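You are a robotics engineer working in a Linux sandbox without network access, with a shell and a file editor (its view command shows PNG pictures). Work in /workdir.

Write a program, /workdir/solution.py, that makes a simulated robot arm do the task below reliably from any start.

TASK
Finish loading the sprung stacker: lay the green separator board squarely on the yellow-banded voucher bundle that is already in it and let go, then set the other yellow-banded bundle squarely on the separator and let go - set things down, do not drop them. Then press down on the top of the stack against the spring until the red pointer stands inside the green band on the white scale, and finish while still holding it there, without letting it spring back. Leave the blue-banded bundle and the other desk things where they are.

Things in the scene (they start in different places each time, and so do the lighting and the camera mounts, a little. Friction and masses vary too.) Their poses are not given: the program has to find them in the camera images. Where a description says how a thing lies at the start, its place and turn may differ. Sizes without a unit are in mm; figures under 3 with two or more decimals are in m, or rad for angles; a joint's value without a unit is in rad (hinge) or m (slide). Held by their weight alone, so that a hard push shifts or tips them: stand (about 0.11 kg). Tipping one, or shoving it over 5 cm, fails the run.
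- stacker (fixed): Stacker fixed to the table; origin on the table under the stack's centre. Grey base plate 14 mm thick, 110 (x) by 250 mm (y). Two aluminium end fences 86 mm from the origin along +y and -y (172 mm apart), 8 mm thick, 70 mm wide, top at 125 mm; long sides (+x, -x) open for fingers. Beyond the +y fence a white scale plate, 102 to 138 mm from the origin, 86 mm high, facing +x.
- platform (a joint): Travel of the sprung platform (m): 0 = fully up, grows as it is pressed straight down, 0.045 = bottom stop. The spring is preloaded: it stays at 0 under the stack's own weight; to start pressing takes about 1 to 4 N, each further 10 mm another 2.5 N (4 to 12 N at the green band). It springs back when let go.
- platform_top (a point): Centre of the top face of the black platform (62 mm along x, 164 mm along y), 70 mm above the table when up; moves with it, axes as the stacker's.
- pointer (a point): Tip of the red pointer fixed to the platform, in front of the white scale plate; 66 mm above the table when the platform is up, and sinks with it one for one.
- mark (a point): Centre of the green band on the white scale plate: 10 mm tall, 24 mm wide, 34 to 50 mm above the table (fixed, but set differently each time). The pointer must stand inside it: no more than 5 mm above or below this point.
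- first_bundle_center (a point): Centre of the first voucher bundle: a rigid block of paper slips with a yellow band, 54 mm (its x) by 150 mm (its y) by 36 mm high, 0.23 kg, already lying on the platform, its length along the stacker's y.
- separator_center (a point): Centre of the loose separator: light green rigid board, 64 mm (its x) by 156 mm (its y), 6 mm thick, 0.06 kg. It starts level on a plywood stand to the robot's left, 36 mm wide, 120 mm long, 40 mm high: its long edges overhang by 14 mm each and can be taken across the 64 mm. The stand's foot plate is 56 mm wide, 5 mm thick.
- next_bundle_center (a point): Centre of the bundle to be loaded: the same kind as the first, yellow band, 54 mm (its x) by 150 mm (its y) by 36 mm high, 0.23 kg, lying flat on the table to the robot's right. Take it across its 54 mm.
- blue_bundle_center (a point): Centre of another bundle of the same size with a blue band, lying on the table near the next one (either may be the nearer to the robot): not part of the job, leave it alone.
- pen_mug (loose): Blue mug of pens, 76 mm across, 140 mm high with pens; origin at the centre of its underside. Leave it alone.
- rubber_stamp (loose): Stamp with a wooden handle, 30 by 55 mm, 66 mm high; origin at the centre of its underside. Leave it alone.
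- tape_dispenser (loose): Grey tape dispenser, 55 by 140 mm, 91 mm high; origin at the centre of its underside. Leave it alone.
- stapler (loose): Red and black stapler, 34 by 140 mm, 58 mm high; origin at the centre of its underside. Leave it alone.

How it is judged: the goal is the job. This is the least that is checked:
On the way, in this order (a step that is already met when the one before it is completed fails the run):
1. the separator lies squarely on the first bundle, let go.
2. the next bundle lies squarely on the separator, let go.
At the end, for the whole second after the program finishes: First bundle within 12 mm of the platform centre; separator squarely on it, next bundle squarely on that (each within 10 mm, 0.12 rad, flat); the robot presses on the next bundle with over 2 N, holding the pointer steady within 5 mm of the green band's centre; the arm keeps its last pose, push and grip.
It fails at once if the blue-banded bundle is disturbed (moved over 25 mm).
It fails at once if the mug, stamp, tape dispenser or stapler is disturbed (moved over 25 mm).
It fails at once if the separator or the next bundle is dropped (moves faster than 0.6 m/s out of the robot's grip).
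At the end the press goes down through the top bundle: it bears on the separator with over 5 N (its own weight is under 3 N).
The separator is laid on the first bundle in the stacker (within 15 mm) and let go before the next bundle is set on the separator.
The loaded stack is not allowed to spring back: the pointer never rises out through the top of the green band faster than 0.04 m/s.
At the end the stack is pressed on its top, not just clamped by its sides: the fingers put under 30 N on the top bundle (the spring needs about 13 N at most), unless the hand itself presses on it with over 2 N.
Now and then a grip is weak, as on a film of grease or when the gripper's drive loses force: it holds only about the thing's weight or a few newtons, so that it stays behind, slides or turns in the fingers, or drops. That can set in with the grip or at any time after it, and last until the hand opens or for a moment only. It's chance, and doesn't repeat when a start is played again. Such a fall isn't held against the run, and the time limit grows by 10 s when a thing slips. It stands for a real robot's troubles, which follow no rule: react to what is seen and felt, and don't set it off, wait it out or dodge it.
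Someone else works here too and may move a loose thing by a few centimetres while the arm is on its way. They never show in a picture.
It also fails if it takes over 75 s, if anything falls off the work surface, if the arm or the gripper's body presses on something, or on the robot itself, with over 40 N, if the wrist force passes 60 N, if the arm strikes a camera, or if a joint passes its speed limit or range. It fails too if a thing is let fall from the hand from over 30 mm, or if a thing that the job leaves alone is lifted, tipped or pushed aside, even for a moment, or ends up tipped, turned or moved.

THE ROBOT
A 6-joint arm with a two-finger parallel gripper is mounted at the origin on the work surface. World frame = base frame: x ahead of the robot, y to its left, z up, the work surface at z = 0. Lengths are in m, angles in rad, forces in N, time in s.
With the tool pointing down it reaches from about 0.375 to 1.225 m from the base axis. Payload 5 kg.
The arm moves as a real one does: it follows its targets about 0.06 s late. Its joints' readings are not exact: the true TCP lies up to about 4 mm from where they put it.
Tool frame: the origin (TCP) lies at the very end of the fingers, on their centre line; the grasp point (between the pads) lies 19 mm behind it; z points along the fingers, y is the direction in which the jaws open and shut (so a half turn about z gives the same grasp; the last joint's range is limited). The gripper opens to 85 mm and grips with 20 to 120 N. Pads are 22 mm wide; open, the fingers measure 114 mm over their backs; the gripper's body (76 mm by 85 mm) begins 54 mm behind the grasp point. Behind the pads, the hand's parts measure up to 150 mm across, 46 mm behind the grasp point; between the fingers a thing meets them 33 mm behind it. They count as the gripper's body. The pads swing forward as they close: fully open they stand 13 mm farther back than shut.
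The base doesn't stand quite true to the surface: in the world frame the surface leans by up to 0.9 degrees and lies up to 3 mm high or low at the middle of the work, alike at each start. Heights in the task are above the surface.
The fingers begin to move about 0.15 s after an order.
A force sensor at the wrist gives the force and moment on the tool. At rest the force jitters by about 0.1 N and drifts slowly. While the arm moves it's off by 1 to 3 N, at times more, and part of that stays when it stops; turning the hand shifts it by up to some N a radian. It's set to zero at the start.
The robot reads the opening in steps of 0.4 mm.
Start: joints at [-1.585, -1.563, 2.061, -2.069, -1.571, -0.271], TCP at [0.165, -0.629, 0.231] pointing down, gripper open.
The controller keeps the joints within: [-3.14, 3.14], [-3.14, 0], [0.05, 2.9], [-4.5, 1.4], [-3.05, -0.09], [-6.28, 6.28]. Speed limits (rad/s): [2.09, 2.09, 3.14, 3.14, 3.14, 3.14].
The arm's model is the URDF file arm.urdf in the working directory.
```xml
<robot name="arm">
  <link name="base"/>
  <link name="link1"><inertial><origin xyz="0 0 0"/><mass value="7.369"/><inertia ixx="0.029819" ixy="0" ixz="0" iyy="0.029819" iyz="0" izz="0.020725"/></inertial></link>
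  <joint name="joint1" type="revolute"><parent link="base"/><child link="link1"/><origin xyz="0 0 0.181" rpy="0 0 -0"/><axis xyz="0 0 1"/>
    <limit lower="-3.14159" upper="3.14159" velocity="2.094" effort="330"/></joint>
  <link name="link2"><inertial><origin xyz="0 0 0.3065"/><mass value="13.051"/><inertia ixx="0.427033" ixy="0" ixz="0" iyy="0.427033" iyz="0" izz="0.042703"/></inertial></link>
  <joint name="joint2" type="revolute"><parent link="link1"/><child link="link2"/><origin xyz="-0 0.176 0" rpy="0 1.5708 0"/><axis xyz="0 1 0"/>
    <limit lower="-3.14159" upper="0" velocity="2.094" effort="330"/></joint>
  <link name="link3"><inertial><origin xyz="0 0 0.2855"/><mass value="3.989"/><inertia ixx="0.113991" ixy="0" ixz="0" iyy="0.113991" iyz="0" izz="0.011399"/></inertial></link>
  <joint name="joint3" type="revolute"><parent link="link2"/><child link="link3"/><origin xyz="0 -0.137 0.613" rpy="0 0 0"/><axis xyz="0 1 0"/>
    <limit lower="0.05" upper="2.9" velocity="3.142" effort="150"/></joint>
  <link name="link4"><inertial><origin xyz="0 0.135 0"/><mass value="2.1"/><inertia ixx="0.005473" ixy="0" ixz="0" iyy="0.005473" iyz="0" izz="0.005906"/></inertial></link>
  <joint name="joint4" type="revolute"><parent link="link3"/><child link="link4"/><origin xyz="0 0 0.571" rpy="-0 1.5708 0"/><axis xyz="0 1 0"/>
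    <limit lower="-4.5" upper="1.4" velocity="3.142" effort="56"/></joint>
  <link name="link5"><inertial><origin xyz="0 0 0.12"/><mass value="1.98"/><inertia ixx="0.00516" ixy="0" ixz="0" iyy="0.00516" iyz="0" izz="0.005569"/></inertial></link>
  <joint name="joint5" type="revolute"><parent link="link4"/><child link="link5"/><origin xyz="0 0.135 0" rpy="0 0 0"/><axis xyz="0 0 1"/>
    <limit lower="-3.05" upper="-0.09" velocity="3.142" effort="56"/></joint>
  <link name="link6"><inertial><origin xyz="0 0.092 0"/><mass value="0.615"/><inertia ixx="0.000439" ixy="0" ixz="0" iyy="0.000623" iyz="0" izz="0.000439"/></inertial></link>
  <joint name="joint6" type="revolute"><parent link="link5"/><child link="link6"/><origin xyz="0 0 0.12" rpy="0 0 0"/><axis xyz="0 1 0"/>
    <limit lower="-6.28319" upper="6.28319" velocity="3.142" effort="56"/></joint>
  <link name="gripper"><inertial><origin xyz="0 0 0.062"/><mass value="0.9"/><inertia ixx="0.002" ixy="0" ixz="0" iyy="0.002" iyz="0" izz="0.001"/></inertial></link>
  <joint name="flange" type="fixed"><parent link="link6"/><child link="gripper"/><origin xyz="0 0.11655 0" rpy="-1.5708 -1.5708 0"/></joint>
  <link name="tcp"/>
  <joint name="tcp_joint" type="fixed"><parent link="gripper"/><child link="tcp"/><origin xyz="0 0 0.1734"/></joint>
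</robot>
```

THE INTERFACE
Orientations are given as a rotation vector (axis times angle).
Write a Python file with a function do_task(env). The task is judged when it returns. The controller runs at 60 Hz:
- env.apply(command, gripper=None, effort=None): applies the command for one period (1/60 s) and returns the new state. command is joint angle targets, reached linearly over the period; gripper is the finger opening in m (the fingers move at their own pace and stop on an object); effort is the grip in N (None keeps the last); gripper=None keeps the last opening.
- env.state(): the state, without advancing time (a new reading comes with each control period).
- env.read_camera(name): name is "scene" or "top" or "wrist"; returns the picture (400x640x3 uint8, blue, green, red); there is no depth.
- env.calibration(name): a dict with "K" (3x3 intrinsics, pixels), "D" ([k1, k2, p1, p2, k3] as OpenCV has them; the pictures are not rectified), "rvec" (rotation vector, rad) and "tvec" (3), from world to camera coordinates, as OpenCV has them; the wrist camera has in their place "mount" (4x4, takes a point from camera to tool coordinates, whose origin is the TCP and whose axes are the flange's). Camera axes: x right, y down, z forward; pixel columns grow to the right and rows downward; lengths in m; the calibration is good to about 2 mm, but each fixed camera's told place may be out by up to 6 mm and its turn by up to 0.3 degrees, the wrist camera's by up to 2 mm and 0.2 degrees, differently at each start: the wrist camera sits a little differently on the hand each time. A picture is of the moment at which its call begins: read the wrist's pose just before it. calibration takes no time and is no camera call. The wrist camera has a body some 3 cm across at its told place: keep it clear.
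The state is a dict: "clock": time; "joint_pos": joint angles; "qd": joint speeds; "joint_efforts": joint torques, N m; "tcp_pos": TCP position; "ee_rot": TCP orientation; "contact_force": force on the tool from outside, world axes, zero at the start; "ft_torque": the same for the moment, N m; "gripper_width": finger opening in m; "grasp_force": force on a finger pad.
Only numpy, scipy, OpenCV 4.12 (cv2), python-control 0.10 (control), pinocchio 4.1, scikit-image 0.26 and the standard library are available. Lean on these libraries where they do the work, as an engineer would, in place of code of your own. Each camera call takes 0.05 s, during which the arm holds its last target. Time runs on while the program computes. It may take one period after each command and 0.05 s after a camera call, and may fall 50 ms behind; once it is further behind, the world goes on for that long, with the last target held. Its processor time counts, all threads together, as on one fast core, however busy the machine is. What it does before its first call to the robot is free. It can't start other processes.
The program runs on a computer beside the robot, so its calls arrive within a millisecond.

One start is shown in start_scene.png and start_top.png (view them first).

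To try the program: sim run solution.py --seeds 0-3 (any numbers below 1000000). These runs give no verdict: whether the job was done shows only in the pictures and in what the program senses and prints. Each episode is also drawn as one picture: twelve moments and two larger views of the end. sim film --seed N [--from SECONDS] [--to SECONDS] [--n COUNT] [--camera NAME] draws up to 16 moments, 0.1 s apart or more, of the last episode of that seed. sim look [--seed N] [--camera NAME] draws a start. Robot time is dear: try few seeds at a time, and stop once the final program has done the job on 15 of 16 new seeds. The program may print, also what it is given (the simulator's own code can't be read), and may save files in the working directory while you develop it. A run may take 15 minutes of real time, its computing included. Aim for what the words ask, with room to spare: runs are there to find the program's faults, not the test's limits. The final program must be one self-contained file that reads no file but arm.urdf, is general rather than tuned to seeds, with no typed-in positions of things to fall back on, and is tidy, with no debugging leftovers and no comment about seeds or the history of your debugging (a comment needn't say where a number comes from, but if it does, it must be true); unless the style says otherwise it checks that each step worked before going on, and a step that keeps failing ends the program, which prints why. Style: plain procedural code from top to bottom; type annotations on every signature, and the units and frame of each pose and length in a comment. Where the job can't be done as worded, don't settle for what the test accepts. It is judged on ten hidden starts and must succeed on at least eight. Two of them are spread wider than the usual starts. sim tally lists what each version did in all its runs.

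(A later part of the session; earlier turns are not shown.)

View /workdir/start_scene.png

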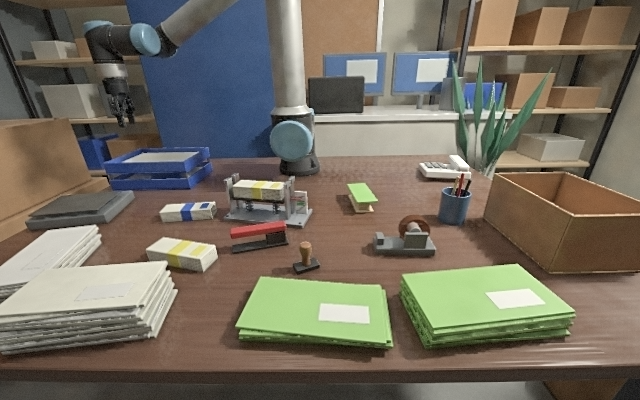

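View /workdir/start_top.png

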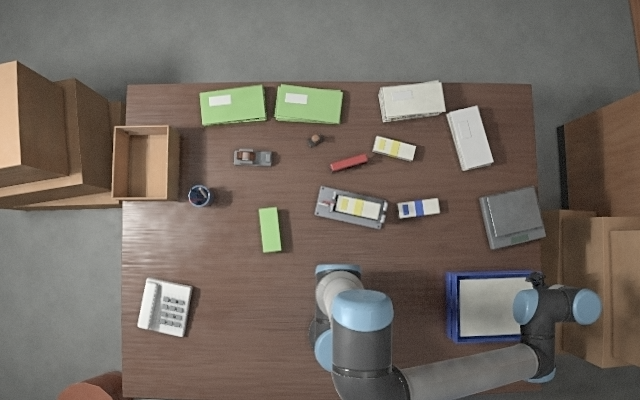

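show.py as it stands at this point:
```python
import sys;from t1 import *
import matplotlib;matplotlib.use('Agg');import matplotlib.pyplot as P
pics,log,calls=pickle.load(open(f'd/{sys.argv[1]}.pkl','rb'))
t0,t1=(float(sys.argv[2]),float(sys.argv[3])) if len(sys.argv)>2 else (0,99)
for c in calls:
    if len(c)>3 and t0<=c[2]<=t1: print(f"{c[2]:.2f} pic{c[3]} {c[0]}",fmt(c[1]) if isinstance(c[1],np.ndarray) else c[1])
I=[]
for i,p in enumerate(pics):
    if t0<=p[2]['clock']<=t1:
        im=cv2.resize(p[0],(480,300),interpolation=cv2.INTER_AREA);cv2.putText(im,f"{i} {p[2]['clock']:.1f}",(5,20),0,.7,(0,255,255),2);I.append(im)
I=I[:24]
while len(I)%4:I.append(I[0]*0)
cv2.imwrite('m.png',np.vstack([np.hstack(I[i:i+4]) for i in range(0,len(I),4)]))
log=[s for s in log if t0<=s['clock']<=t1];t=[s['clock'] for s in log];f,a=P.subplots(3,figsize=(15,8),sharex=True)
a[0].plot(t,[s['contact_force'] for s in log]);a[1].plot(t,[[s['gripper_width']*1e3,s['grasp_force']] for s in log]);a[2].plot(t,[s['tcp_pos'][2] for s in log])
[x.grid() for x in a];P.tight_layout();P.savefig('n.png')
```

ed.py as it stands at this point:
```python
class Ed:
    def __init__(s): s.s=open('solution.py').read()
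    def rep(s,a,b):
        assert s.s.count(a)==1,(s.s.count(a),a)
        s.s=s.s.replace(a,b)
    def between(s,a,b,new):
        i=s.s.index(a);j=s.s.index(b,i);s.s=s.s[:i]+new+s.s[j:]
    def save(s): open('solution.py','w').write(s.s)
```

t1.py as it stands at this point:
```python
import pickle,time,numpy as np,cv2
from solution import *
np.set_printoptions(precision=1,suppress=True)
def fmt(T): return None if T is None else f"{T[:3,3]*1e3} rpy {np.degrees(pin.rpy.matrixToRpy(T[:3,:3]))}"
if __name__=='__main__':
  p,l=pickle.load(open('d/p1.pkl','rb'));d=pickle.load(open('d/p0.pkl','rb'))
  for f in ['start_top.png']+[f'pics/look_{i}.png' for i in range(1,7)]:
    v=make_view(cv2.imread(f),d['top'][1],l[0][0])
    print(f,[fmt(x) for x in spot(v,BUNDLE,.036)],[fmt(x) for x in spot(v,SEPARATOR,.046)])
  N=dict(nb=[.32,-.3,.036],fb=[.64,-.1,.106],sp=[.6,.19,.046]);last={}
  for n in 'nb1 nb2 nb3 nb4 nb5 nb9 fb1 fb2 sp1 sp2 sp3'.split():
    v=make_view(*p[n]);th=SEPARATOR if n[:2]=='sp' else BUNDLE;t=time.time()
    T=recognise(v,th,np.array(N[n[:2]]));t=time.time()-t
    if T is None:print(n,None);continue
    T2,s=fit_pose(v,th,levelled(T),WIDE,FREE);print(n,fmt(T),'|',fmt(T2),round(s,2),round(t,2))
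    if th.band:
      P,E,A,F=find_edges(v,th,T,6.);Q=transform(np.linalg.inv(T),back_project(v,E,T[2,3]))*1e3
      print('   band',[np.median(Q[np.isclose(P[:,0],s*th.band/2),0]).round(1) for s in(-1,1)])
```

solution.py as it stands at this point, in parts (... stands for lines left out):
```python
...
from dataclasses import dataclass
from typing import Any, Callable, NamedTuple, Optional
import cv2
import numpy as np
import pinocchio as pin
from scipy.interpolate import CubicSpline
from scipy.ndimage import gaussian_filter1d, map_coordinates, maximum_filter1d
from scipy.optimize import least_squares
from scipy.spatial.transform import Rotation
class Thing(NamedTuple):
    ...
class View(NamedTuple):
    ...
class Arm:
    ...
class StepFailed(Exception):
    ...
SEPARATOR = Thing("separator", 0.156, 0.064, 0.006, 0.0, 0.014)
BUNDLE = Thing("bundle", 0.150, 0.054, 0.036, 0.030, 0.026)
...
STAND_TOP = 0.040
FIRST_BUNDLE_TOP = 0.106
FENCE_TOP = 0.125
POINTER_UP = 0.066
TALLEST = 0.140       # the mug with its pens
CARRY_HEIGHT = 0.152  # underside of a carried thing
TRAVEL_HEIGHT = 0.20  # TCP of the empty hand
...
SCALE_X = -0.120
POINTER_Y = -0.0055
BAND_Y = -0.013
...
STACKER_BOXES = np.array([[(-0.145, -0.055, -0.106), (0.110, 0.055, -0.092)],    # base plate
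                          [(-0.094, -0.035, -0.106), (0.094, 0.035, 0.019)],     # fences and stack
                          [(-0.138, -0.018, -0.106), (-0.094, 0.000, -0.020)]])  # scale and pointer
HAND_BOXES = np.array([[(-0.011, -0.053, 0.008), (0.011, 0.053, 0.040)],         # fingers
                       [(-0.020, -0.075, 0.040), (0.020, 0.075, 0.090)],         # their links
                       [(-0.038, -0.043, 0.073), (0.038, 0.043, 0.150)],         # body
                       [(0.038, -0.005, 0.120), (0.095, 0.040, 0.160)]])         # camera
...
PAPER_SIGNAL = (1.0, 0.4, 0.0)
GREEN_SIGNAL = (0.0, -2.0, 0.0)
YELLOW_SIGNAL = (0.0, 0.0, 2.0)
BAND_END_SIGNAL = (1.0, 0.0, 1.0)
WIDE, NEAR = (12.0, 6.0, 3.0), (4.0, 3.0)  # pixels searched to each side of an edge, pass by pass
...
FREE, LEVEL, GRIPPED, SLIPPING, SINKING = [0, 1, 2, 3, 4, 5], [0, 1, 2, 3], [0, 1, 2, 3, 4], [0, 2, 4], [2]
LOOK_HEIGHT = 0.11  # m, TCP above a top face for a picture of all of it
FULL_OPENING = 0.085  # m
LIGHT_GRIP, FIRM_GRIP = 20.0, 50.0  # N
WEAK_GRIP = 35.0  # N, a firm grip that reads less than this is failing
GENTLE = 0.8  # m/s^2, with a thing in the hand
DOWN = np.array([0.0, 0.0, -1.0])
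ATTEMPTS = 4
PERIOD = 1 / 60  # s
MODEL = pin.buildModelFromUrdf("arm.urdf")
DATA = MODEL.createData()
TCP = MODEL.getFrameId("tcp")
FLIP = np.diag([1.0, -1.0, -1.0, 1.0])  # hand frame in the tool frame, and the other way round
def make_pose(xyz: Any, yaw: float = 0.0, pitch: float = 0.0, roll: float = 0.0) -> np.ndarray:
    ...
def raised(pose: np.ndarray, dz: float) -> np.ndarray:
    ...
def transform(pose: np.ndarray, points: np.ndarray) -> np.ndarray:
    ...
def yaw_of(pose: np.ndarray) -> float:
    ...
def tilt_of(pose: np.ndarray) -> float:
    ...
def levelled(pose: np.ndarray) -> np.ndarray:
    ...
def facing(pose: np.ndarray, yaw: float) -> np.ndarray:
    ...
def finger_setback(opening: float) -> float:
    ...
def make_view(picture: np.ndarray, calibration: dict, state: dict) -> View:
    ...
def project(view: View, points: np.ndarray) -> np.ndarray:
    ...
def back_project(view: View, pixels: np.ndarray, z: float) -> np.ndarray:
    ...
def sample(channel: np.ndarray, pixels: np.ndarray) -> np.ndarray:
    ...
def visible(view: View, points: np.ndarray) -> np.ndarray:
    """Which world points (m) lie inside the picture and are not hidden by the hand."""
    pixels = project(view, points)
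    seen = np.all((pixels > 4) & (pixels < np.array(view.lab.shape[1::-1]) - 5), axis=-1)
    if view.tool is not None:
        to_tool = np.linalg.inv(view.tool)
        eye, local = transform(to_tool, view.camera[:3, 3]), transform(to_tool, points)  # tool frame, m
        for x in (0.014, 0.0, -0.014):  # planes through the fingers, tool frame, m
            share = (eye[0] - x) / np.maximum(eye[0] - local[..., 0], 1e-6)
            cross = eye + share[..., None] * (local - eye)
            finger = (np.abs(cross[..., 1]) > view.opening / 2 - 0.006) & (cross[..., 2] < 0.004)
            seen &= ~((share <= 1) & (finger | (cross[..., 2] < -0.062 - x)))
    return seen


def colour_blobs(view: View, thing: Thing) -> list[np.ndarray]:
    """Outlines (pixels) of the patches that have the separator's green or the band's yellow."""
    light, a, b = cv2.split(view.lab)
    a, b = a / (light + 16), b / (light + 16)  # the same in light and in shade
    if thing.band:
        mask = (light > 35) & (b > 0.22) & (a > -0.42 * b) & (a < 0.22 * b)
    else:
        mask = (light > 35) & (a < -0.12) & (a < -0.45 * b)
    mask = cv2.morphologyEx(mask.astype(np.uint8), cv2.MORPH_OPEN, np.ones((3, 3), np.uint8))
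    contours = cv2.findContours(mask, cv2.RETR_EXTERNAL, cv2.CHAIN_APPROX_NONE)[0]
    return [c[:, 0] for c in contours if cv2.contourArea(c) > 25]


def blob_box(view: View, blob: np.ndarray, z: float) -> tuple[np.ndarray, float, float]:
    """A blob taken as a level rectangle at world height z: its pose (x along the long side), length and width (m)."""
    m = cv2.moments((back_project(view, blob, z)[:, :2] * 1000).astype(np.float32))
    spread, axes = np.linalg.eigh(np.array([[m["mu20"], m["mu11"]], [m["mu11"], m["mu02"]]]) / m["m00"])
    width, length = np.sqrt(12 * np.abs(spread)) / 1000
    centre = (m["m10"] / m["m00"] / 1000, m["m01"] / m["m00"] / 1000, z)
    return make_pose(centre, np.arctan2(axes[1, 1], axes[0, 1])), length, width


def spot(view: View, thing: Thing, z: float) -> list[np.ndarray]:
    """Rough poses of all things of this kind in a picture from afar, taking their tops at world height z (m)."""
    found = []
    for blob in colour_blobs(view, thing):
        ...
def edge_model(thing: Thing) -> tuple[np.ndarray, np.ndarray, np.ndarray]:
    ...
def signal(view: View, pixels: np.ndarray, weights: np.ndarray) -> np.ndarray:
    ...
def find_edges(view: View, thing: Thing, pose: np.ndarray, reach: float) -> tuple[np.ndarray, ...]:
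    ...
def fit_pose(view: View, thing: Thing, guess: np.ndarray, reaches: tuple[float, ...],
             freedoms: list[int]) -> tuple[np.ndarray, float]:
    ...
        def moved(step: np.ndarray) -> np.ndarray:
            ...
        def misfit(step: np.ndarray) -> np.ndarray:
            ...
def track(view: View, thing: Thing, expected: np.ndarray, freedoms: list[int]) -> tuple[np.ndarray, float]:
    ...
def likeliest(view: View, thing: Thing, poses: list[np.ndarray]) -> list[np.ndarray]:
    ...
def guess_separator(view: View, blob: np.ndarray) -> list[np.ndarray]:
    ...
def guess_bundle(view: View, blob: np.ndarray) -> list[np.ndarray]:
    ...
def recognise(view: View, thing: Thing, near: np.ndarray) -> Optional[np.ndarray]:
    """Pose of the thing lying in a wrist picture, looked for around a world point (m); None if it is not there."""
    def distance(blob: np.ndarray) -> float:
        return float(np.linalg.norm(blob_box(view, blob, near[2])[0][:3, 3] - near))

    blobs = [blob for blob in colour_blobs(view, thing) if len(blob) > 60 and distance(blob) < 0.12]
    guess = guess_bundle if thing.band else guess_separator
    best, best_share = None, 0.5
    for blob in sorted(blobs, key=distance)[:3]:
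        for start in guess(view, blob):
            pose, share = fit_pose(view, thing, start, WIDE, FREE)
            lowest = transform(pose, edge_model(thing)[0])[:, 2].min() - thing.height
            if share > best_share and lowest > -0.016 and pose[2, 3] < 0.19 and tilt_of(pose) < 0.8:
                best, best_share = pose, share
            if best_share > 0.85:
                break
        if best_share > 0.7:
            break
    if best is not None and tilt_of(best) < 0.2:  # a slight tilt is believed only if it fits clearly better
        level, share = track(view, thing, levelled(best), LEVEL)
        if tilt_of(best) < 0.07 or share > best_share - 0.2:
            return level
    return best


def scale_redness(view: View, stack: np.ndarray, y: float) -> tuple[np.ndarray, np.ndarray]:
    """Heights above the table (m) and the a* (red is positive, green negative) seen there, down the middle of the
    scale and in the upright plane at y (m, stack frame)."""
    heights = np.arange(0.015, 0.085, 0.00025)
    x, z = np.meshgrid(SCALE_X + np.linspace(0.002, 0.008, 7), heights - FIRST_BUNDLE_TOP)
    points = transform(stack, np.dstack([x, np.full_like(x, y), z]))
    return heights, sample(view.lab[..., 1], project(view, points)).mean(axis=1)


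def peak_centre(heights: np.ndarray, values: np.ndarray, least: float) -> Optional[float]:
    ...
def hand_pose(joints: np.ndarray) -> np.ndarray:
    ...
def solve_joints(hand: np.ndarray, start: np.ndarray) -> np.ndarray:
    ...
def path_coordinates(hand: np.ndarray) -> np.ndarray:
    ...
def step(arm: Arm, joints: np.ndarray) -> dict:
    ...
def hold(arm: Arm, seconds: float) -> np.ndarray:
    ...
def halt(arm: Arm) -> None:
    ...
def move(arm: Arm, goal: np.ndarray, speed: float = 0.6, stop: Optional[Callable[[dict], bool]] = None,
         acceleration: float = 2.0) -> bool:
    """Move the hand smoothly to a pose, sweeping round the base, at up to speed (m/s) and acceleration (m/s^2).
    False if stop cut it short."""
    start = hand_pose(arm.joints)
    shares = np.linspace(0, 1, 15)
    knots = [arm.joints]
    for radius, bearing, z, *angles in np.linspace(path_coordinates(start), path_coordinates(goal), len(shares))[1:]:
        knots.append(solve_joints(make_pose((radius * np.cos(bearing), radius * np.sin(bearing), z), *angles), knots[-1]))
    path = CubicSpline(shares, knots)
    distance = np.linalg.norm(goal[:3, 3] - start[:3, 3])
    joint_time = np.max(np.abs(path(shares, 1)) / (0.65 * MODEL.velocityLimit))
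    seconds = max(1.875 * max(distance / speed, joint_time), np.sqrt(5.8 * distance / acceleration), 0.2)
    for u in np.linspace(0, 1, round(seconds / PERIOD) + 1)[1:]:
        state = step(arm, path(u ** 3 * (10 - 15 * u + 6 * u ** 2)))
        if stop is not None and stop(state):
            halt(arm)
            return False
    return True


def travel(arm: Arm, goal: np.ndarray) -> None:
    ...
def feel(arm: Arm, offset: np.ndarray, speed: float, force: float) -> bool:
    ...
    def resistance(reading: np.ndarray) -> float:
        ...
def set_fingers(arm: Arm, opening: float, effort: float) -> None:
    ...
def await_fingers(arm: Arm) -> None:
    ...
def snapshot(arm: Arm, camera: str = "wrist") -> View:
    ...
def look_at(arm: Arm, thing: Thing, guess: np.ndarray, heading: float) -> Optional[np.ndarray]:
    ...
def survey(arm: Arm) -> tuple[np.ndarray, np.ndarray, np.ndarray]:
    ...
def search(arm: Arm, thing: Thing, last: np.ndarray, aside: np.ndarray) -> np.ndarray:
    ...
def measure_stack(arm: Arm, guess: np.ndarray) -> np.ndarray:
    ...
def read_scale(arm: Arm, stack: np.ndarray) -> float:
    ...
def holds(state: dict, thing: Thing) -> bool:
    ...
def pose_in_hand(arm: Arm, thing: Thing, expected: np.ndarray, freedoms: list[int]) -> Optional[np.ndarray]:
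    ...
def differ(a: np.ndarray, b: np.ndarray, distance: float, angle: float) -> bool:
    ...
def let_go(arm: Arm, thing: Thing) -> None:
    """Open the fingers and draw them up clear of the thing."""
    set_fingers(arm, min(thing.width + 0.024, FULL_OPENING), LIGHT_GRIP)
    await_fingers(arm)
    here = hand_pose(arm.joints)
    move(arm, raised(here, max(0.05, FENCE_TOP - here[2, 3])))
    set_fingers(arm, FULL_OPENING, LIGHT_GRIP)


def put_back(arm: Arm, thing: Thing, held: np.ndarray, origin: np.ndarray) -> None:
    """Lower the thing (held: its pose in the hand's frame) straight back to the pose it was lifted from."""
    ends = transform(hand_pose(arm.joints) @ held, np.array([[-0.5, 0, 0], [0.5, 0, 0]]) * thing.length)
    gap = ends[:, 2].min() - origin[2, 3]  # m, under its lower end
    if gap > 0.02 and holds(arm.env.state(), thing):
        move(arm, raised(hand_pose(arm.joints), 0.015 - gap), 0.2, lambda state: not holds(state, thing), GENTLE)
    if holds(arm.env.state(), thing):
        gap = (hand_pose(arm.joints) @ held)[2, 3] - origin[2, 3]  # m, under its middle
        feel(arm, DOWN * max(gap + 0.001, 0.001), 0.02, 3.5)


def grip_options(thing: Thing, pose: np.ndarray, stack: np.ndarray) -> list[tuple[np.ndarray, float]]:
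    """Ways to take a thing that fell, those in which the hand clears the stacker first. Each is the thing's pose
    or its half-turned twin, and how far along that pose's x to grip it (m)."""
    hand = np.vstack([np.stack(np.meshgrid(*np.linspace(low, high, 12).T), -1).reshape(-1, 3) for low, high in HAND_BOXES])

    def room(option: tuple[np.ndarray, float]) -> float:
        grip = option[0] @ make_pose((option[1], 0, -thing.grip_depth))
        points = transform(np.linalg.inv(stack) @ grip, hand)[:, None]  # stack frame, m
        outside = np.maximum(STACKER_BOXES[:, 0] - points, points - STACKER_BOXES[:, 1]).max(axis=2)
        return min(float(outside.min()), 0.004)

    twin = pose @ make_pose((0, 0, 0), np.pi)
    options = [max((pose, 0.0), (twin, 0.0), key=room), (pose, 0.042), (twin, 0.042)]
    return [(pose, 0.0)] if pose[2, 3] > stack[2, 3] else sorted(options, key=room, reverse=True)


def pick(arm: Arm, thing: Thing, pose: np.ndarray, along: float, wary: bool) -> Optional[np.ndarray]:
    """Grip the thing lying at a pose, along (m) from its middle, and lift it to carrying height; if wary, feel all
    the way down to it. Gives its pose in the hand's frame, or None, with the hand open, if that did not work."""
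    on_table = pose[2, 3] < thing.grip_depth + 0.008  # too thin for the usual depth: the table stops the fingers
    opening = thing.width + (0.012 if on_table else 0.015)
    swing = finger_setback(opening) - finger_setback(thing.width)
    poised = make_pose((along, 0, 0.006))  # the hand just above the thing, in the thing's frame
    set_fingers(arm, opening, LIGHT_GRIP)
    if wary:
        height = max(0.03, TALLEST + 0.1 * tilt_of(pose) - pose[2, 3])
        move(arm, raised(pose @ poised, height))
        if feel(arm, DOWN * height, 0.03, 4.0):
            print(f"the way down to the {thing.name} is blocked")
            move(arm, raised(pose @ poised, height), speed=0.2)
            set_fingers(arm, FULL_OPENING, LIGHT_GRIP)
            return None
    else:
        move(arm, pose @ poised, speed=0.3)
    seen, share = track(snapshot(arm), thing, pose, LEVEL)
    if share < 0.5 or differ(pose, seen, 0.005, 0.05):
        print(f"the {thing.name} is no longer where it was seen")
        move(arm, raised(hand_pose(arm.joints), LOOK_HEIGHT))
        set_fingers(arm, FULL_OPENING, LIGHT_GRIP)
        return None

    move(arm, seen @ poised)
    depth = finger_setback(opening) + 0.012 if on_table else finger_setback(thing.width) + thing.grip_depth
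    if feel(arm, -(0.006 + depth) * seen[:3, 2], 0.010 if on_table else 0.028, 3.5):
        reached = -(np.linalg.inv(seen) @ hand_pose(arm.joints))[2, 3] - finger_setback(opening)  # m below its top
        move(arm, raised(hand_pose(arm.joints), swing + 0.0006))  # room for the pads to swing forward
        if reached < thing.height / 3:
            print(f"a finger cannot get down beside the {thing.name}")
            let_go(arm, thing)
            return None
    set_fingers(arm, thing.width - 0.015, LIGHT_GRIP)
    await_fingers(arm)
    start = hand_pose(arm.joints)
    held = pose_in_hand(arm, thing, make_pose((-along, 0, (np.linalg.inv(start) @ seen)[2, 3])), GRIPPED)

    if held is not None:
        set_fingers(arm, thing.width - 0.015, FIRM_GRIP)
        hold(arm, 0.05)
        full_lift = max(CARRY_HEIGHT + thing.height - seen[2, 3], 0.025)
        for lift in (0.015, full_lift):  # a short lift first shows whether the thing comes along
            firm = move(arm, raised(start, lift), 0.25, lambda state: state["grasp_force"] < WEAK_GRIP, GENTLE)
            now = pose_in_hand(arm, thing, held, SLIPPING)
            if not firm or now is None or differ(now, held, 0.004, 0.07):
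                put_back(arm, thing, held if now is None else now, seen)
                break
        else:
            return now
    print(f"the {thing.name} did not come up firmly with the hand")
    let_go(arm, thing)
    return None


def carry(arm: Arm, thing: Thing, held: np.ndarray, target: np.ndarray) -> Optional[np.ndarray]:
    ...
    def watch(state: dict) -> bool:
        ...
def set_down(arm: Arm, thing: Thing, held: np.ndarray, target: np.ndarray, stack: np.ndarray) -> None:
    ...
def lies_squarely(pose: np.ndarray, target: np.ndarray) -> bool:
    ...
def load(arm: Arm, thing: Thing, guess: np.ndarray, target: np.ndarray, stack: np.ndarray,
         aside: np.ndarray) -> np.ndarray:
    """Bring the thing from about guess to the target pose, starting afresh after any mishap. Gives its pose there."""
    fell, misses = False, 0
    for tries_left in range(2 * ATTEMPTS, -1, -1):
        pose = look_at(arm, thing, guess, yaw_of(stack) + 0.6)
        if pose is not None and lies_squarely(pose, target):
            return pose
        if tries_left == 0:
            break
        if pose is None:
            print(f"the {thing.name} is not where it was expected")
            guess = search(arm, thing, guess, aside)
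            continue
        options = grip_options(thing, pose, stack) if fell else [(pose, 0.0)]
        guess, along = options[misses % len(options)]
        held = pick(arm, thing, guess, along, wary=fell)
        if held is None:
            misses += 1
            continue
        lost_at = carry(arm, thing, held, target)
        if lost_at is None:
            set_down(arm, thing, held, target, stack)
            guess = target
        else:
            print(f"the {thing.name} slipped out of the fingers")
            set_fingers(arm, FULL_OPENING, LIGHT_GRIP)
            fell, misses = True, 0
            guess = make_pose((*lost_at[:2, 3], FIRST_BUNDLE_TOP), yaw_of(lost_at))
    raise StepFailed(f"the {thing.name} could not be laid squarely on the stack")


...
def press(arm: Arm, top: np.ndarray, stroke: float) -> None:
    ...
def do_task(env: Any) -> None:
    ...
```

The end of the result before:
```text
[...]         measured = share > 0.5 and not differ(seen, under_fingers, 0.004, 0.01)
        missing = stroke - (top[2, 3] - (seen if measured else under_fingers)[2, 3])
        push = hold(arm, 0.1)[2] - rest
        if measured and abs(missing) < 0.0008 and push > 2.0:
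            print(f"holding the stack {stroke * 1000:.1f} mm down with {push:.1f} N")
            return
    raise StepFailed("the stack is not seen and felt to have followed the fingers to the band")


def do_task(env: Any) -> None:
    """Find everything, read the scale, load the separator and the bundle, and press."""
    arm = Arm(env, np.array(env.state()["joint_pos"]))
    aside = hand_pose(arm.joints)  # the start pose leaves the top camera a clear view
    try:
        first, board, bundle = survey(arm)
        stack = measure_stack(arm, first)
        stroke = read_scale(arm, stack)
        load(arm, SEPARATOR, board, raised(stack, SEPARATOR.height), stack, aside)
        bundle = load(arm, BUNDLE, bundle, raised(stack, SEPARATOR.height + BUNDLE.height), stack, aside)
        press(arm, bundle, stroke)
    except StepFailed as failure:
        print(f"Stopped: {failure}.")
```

```bash
cd /workdir; python3 show.py 359219 12 30; cp m.png o.png; python3 show.py 053303 12 40
```

View /workdir/o.png

View /workdir/n.png

```text
12.93 pic8 carry [607.1 226.3 157.4] rpy [  0.   -0.2 -48.3]
16.92 pic13 look_at None
20.18 pic14 search [610.9 270.4   6. ] rpy [  0.   -0.  148.2]
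26.63 pic19 look_at None
12.49 pic8 carry [586.   72.5 157.7] rpy [  0.   -0.1 -64.6]
14.66 pic10 look_at [603.5 171.    4.6] rpy [  0.   0. -10.]
19.86 pic10 feel False
22.71 pic11 feel True
23.46 pic12 pose_in_hand [-42.1   0.4  10.5] rpy [-0.  -0.5  0.4]
23.76 pic13 pose_in_hand [-42.1   0.4  10.3] rpy [-0.  -0.9  0.4]
24.06 pic13 feel True
25.11 pic13 pick None
25.74 pic14 look_at [603.9 171.5   4.3] rpy [  0.    0.  -10.1]
33.44 pic14 feel False
35.74 pic15 feel True
36.92 pic15 pick None
```

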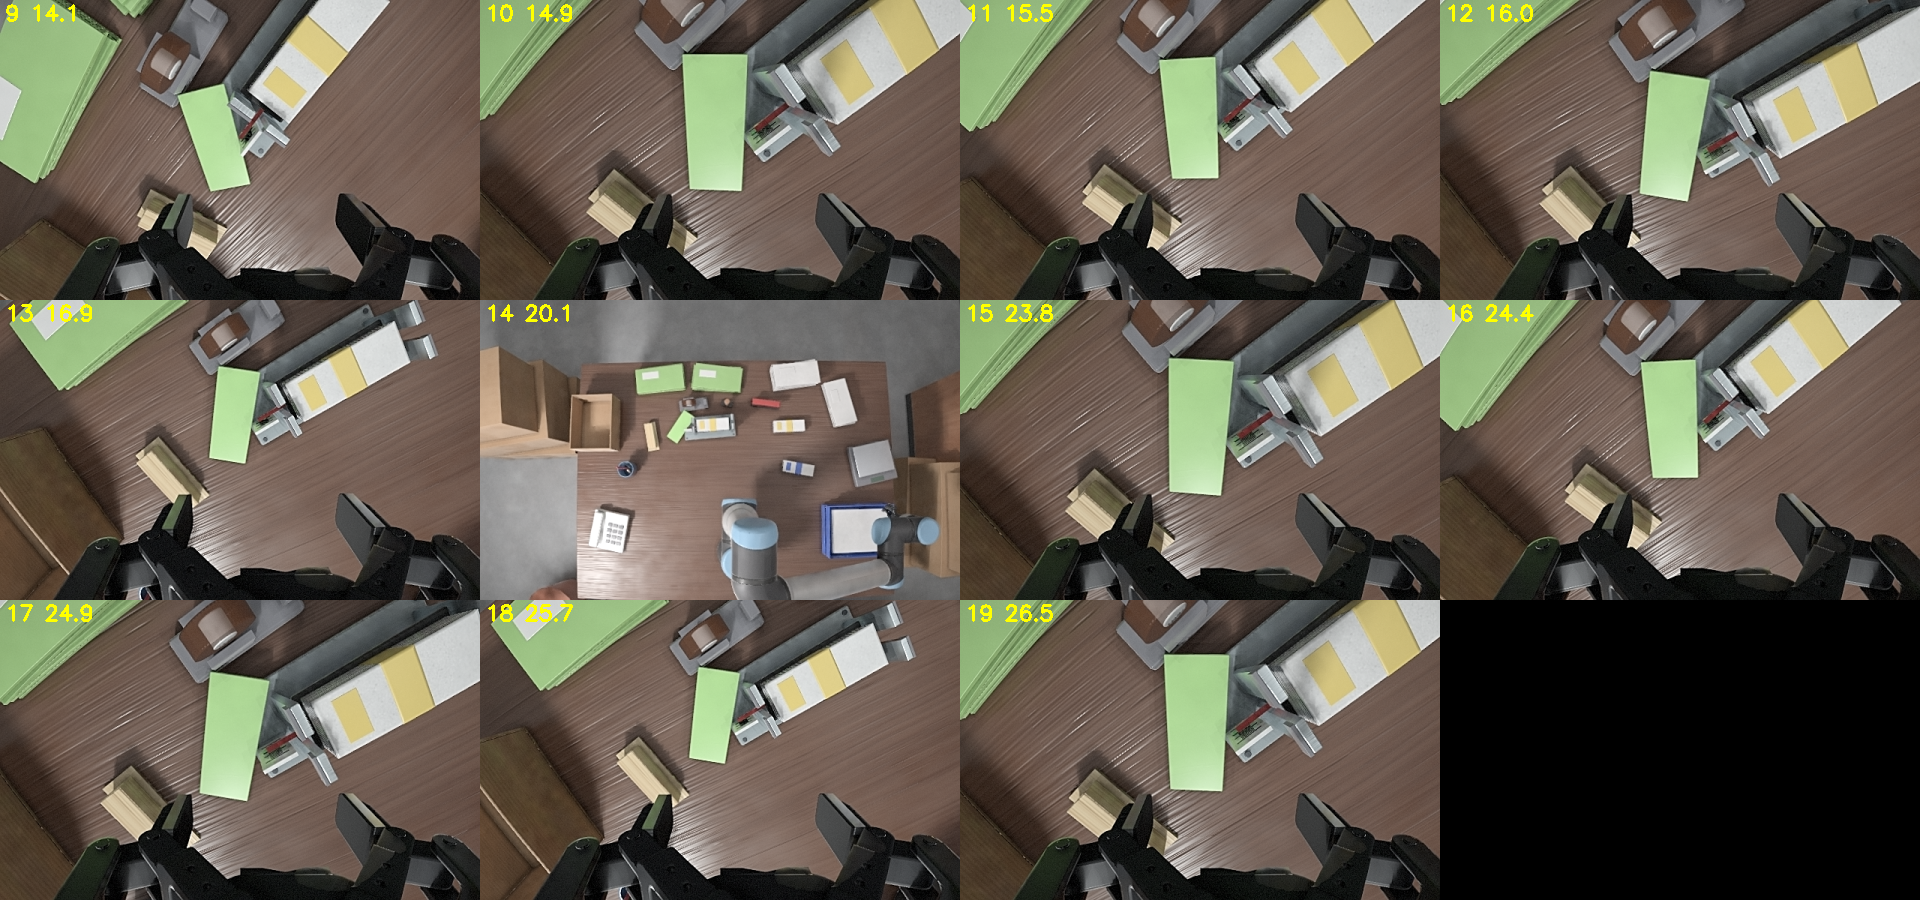

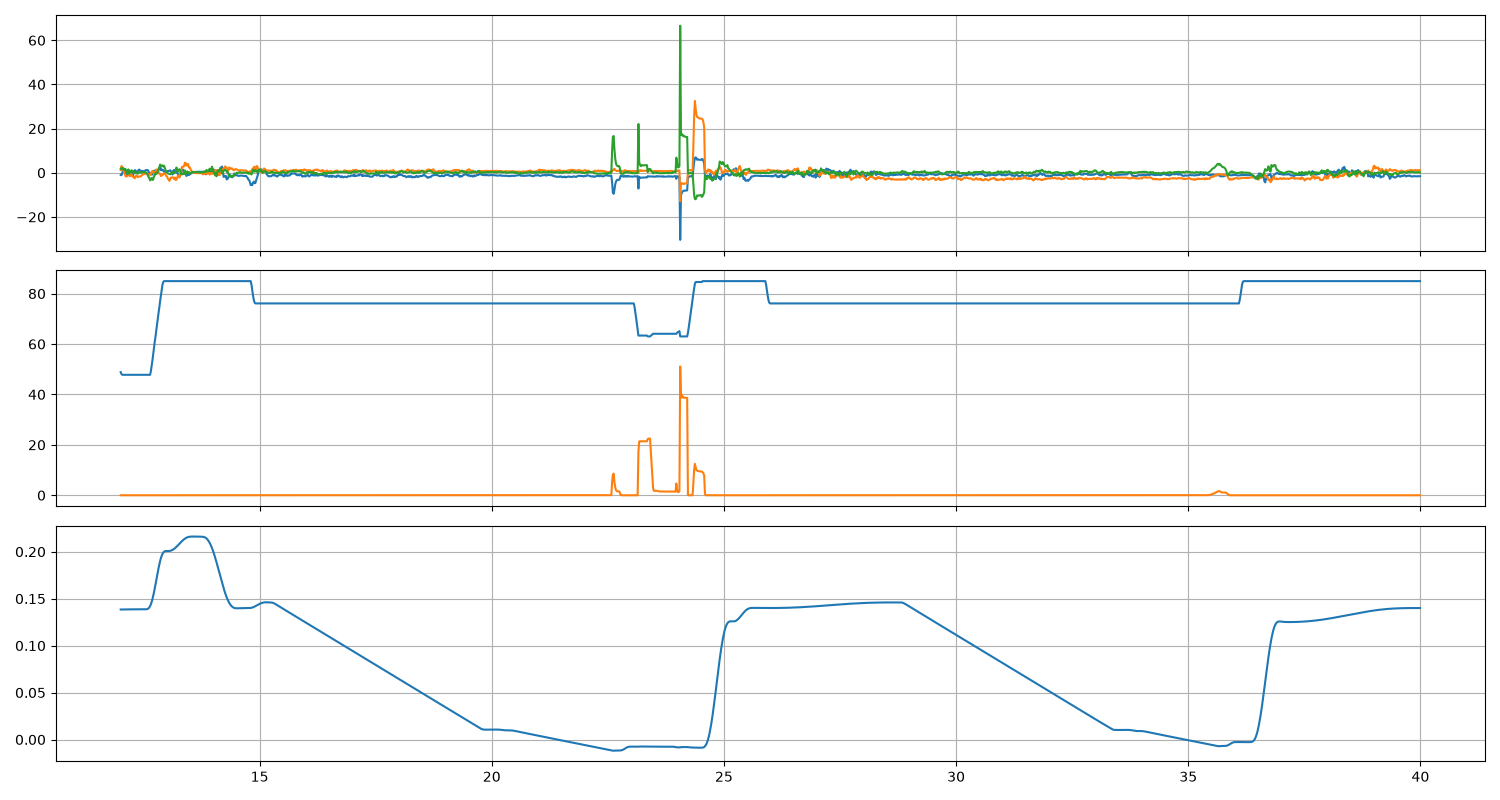

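```bash
cd /workdir; python3 - <<'E'
from ed import *
e=Ed()
e.between("    best, best_share = None, 0.5","def scale_redness",'''    fits = []
    for blob in sorted(blobs, key=distance)[:3]:
        for start in guess(view, blob):
            pose, share = fit_pose(view, thing, start, WIDE, FREE)
            lowest = transform(pose, edge_model(thing)[0])[:, 2].min() - thing.height
            if share > 0.5 and lowest > -0.02 and pose[2, 3] < 0.19 and tilt_of(pose) < 0.8:
                fits.append((pose, share))
        if any(share > 0.7 for _, share in fits):
            break
    if not fits:
        return None
    pose, share = max(fits, key=lambda fit: fit[1] - 0.5 * tilt_of(fit[0]))  # things tend to lie flat
    if tilt_of(pose) < 0.2:  # a slight tilt is believed only if it fits clearly better
        level, level_share = track(view, thing, levelled(pose), LEVEL)
        if tilt_of(pose) < 0.07 or level_share > share - 0.2:
            return level
    return pose


''')
e.rep("min(thing.width + 0.024, FULL_OPENING)","thing.width + 0.012")
e.rep("max(0.05, FENCE_TOP - here[2, 3])","max(0.05, TALLEST - here[2, 3])")
e.between("def put_back","def grip_options",'''def put_back(arm: Arm, thing: Thing, held: np.ndarray, origin: np.ndarray, start: np.ndarray) -> None:
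    """Lower the thing (held: its pose in the hand's frame) straight back to its pose origin, where the hand
    gripped it at pose start."""
    ends = transform(hand_pose(arm.joints) @ held, np.array([[-0.5, 0, 0], [0.5, 0, 0]]) * thing.length)
    gap = ends[:, 2].min() - origin[2, 3]  # m, under its lower end
    if gap > 0.02 and holds(arm.env.state(), thing):
        move(arm, raised(hand_pose(arm.joints), 0.015 - gap), 0.2, lambda state: not holds(state, thing), GENTLE)
    here = hand_pose(arm.joints)
    gap = min((here @ held)[2, 3] - origin[2, 3], here[2, 3] - start[2, 3]) - 0.0005  # m, under its middle
    if gap > 0.0005 and holds(arm.env.state(), thing):
        feel(arm, DOWN * gap, 0.02, 3.5)


''')
e.rep('''    hand = np.vstack([np.stack(np.meshgrid(*np.linspace(low, high, 12).T), -1).reshape(-1, 3) for low, high in HAND_BOXES])
''','''    grids = [np.stack(np.meshgrid(*np.linspace(low, high, 12).T), axis=-1) for low, high in HAND_BOXES]
    hand = np.reshape(grids, (-1, 3))  # hand frame, m
''')
e.between("def pick(","    on_table =",'''def reach_for(arm: Arm, thing: Thing, pose: np.ndarray, along: float, wary: bool) -> Optional[np.ndarray]:
    """Put the open fingers round the thing lying at a pose, along (m) from its middle; if wary, feel all the way
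    down to it. Gives its pose as last seen, or None, with the hand drawn back, if that did not work."""
''')
e.rep("DOWN * height, 0.03, 4.0","DOWN * height, 0.035, 4.0")
e.between("    set_fingers(arm, thing.width - 0.015, LIGHT_GRIP)\n","def carry",'''    return seen


def lift(arm: Arm, thing: Thing, pose: np.ndarray) -> Optional[np.ndarray]:
    """Grip the thing that lies between the fingers at a pose and lift it to carrying height. Gives its pose in the
    hand's frame, or None, with the thing put back and let go, if the grip looks or feels weak."""
    set_fingers(arm, thing.width - 0.015, LIGHT_GRIP)
    await_fingers(arm)
    start = hand_pose(arm.joints)
    x, _, z = (np.linalg.inv(start) @ pose)[:3, 3]  # hand frame, m; the fingers centre it in y
    held = pose_in_hand(arm, thing, make_pose((x, 0, z)), GRIPPED)
    if held is not None:
        set_fingers(arm, thing.width - 0.015, FIRM_GRIP)
        hold(arm, 0.05)
        full_height = max(CARRY_HEIGHT + thing.height - pose[2, 3], 0.025)
        for height in (0.015, full_height):  # a short lift first shows whether the thing comes along
            firm = move(arm, raised(start, height), 0.25, lambda state: state["grasp_force"] < WEAK_GRIP, GENTLE)
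            now = pose_in_hand(arm, thing, held, SLIPPING)
            if not firm or now is None or differ(now, held, 0.004, 0.07):
                put_back(arm, thing, held if now is None else now, pose, start)
                break
        else:
            return now
    print(f"the {thing.name} did not come up firmly with the hand")
    let_go(arm, thing)
    return None


''')
e.between("    fell, misses = False, 0","    raise StepFailed(f\"the {thing.name} could not",'''    home, misses, searches = guess, 0, 0
    for tries_left in range(2 * ATTEMPTS, -1, -1):
        pose = look_at(arm, thing, guess, yaw_of(stack) + 0.6)
        if pose is not None and lies_squarely(pose, target):
            return pose
        if tries_left == 0:
            break
        if pose is None:
            searches += 1
            if searches == ATTEMPTS:
                raise StepFailed(f"the {thing.name} cannot be made out anywhere")
            print(f"the {thing.name} is not where it was expected")
            guess = search(arm, thing, guess, aside)
            continue

        astray = differ(facing(pose, yaw_of(home)), home, 0.06, 0.6) or abs(pose[2, 3] - home[2, 3]) > 0.018
        options = grip_options(thing, pose, stack) if astray or misses > 1 else [(pose, 0.0)]
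        guess, along = options[misses % len(options)]
        pose = reach_for(arm, thing, guess, along, wary=astray or misses > 1)
        if pose is None:
            misses += 1
            continue
        held = lift(arm, thing, pose)
        if held is None:
            continue
        lost_at = carry(arm, thing, held, target)
        if lost_at is None:
            set_down(arm, thing, held, target, stack)
            guess, misses = target, 0
        else:
            print(f"the {thing.name} slipped out of the fingers")
            set_fingers(arm, FULL_OPENING, LIGHT_GRIP)
            guess, misses = make_pose((*lost_at[:2, 3], FIRST_BUNDLE_TOP), yaw_of(lost_at)), 0
''')
e.rep('''        knots.append(solve_joints(make_pose((radius * np.cos(bearing), radius * np.sin(bearing), z), *angles), knots[-1]))
''','''        hand = make_pose((radius * np.cos(bearing), radius * np.sin(bearing), z), *angles)
        knots.append(solve_joints(hand, knots[-1]))
''')
e.save()
E
sed -i 's/pose_in_hand pick carry/pose_in_hand reach_for lift carry/' harness.txt
cat > t8.py <<'E'
from t1 import *
pics,log,calls=pickle.load(open('d/359219.pkl','rb'))
for i in [9,10,11,12,13,15,16,17]:
    v=make_view(*pics[i][:3]);near=np.array([.61,.27,.02]);print(i,fmt(recognise(v,SEPARATOR,near)))
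    b=min(colour_blobs(v,SEPARATOR),key=lambda b:np.linalg.norm(blob_box(v,b,.02)[0][:3,3]-near))
    for g in guess_separator(v,b): T,s=fit_pose(v,SEPARATOR,g,WIDE,FREE);print('     ',fmt(g),'->',fmt(T),round(s,2))
E
python3 t8.py
```

```text
9 [605.2 270.4  21.5] rpy [  3.   10.  145.6]
      [618.7 252.2  49.6] rpy [-22.3 -44.  157.4] -> [615.1 260.6  28.6] rpy [-20.8 -34.3 157.4] 0.62
      [604.1 261.3  53.6] rpy [  1.9  22.  145.9] -> [605.2 270.4  21.5] rpy [  3.   10.  145.6] 0.9
10 [602.5 265.9  67.9] rpy [ -0.9  30.2 142.5]
      [626.5 250.1  66.7] rpy [-10.5 -51.4 152.9] -> [624.3 253.8  52.3] rpy [-10.7 -45.9 154.6] 0.57
      [604.4 262.8  89.7] rpy [ 11.3  35.9 153.5] -> [602.5 265.9  67.9] rpy [ -0.9  30.2 142.5] 0.53
11 [603.3 266.8  55.7] rpy [ -0.6  24.6 143.2]
      [622.4 252.4  65.1] rpy [-11.4 -46.6 152.9] -> [619.6 257.5  45.6] rpy [-11.7 -39.4 153.5] 0.58
      [603.8 263.2  81. ] rpy [  7.8  32.  150.6] -> [603.3 266.8  55.7] rpy [ -0.6  24.6 143.2] 0.56
12 None
      [630.5 248.6  71.2] rpy [ -9.5 -55.9 152.4] -> [624.6 255.6  44.5] rpy [-10.3 -46.8 153.2] 0.56
      [611.1 259.9  95.5] rpy [ 11.4  33.9 153.7] -> [607.7 263.4  72.6] rpy [  0.6  28.3 143.4] 0.48
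13 [606.1 271.4  25. ] rpy [  3.4  11.  145.8]
      [621.7 256.4  77.4] rpy [ -8.2 -44.4 149.9] -> [616.2 263.1  39.2] rpy [ -7.1 -32.9 149.3] 0.62
      [608.4 264.9  89.1] rpy [  9.   30.1 150.4] -> [606.1 271.4  25. ] rpy [  3.4  11.  145.8] 0.97
15 [604.6 265.   75.7] rpy [ -0.1  31.7 142.8]
      [628.1 250.4  66.2] rpy [ -8.3 -52.6 151.3] -> [626.6 252.4  59.1] rpy [-10.8 -49.4 154. ] 0.57
      [606.8 263.3  90. ] rpy [ 11.9  35.1 153.9] -> [604.6 265.   75.7] rpy [ -0.1  31.7 142.8] 0.53
16 [603.7 266.5  57.7] rpy [ -1.1  24.9 143.3]
      [622.4 252.6  66.8] rpy [-10.8 -46.9 153. ] -> [620.4 256.8  48.5] rpy [-11.8 -41.  153.6] 0.61
      [604.3 263.   82.6] rpy [  7.3  31.7 150.7] -> [603.7 266.5  57.7] rpy [ -1.1  24.9 143.3] 0.56
17 None
      [630.3 249.   70.7] rpy [-10.3 -55.7 152.2] -> [628.1 251.1  62.4] rpy [-11.6 -52.3 154.5] 0.53
      [611.2 260.4  93.6] rpy [ 12.   33.3 153.4] -> [608.4 262.   80.2] rpy [ -0.1  30.2 143.1] 0.47
```

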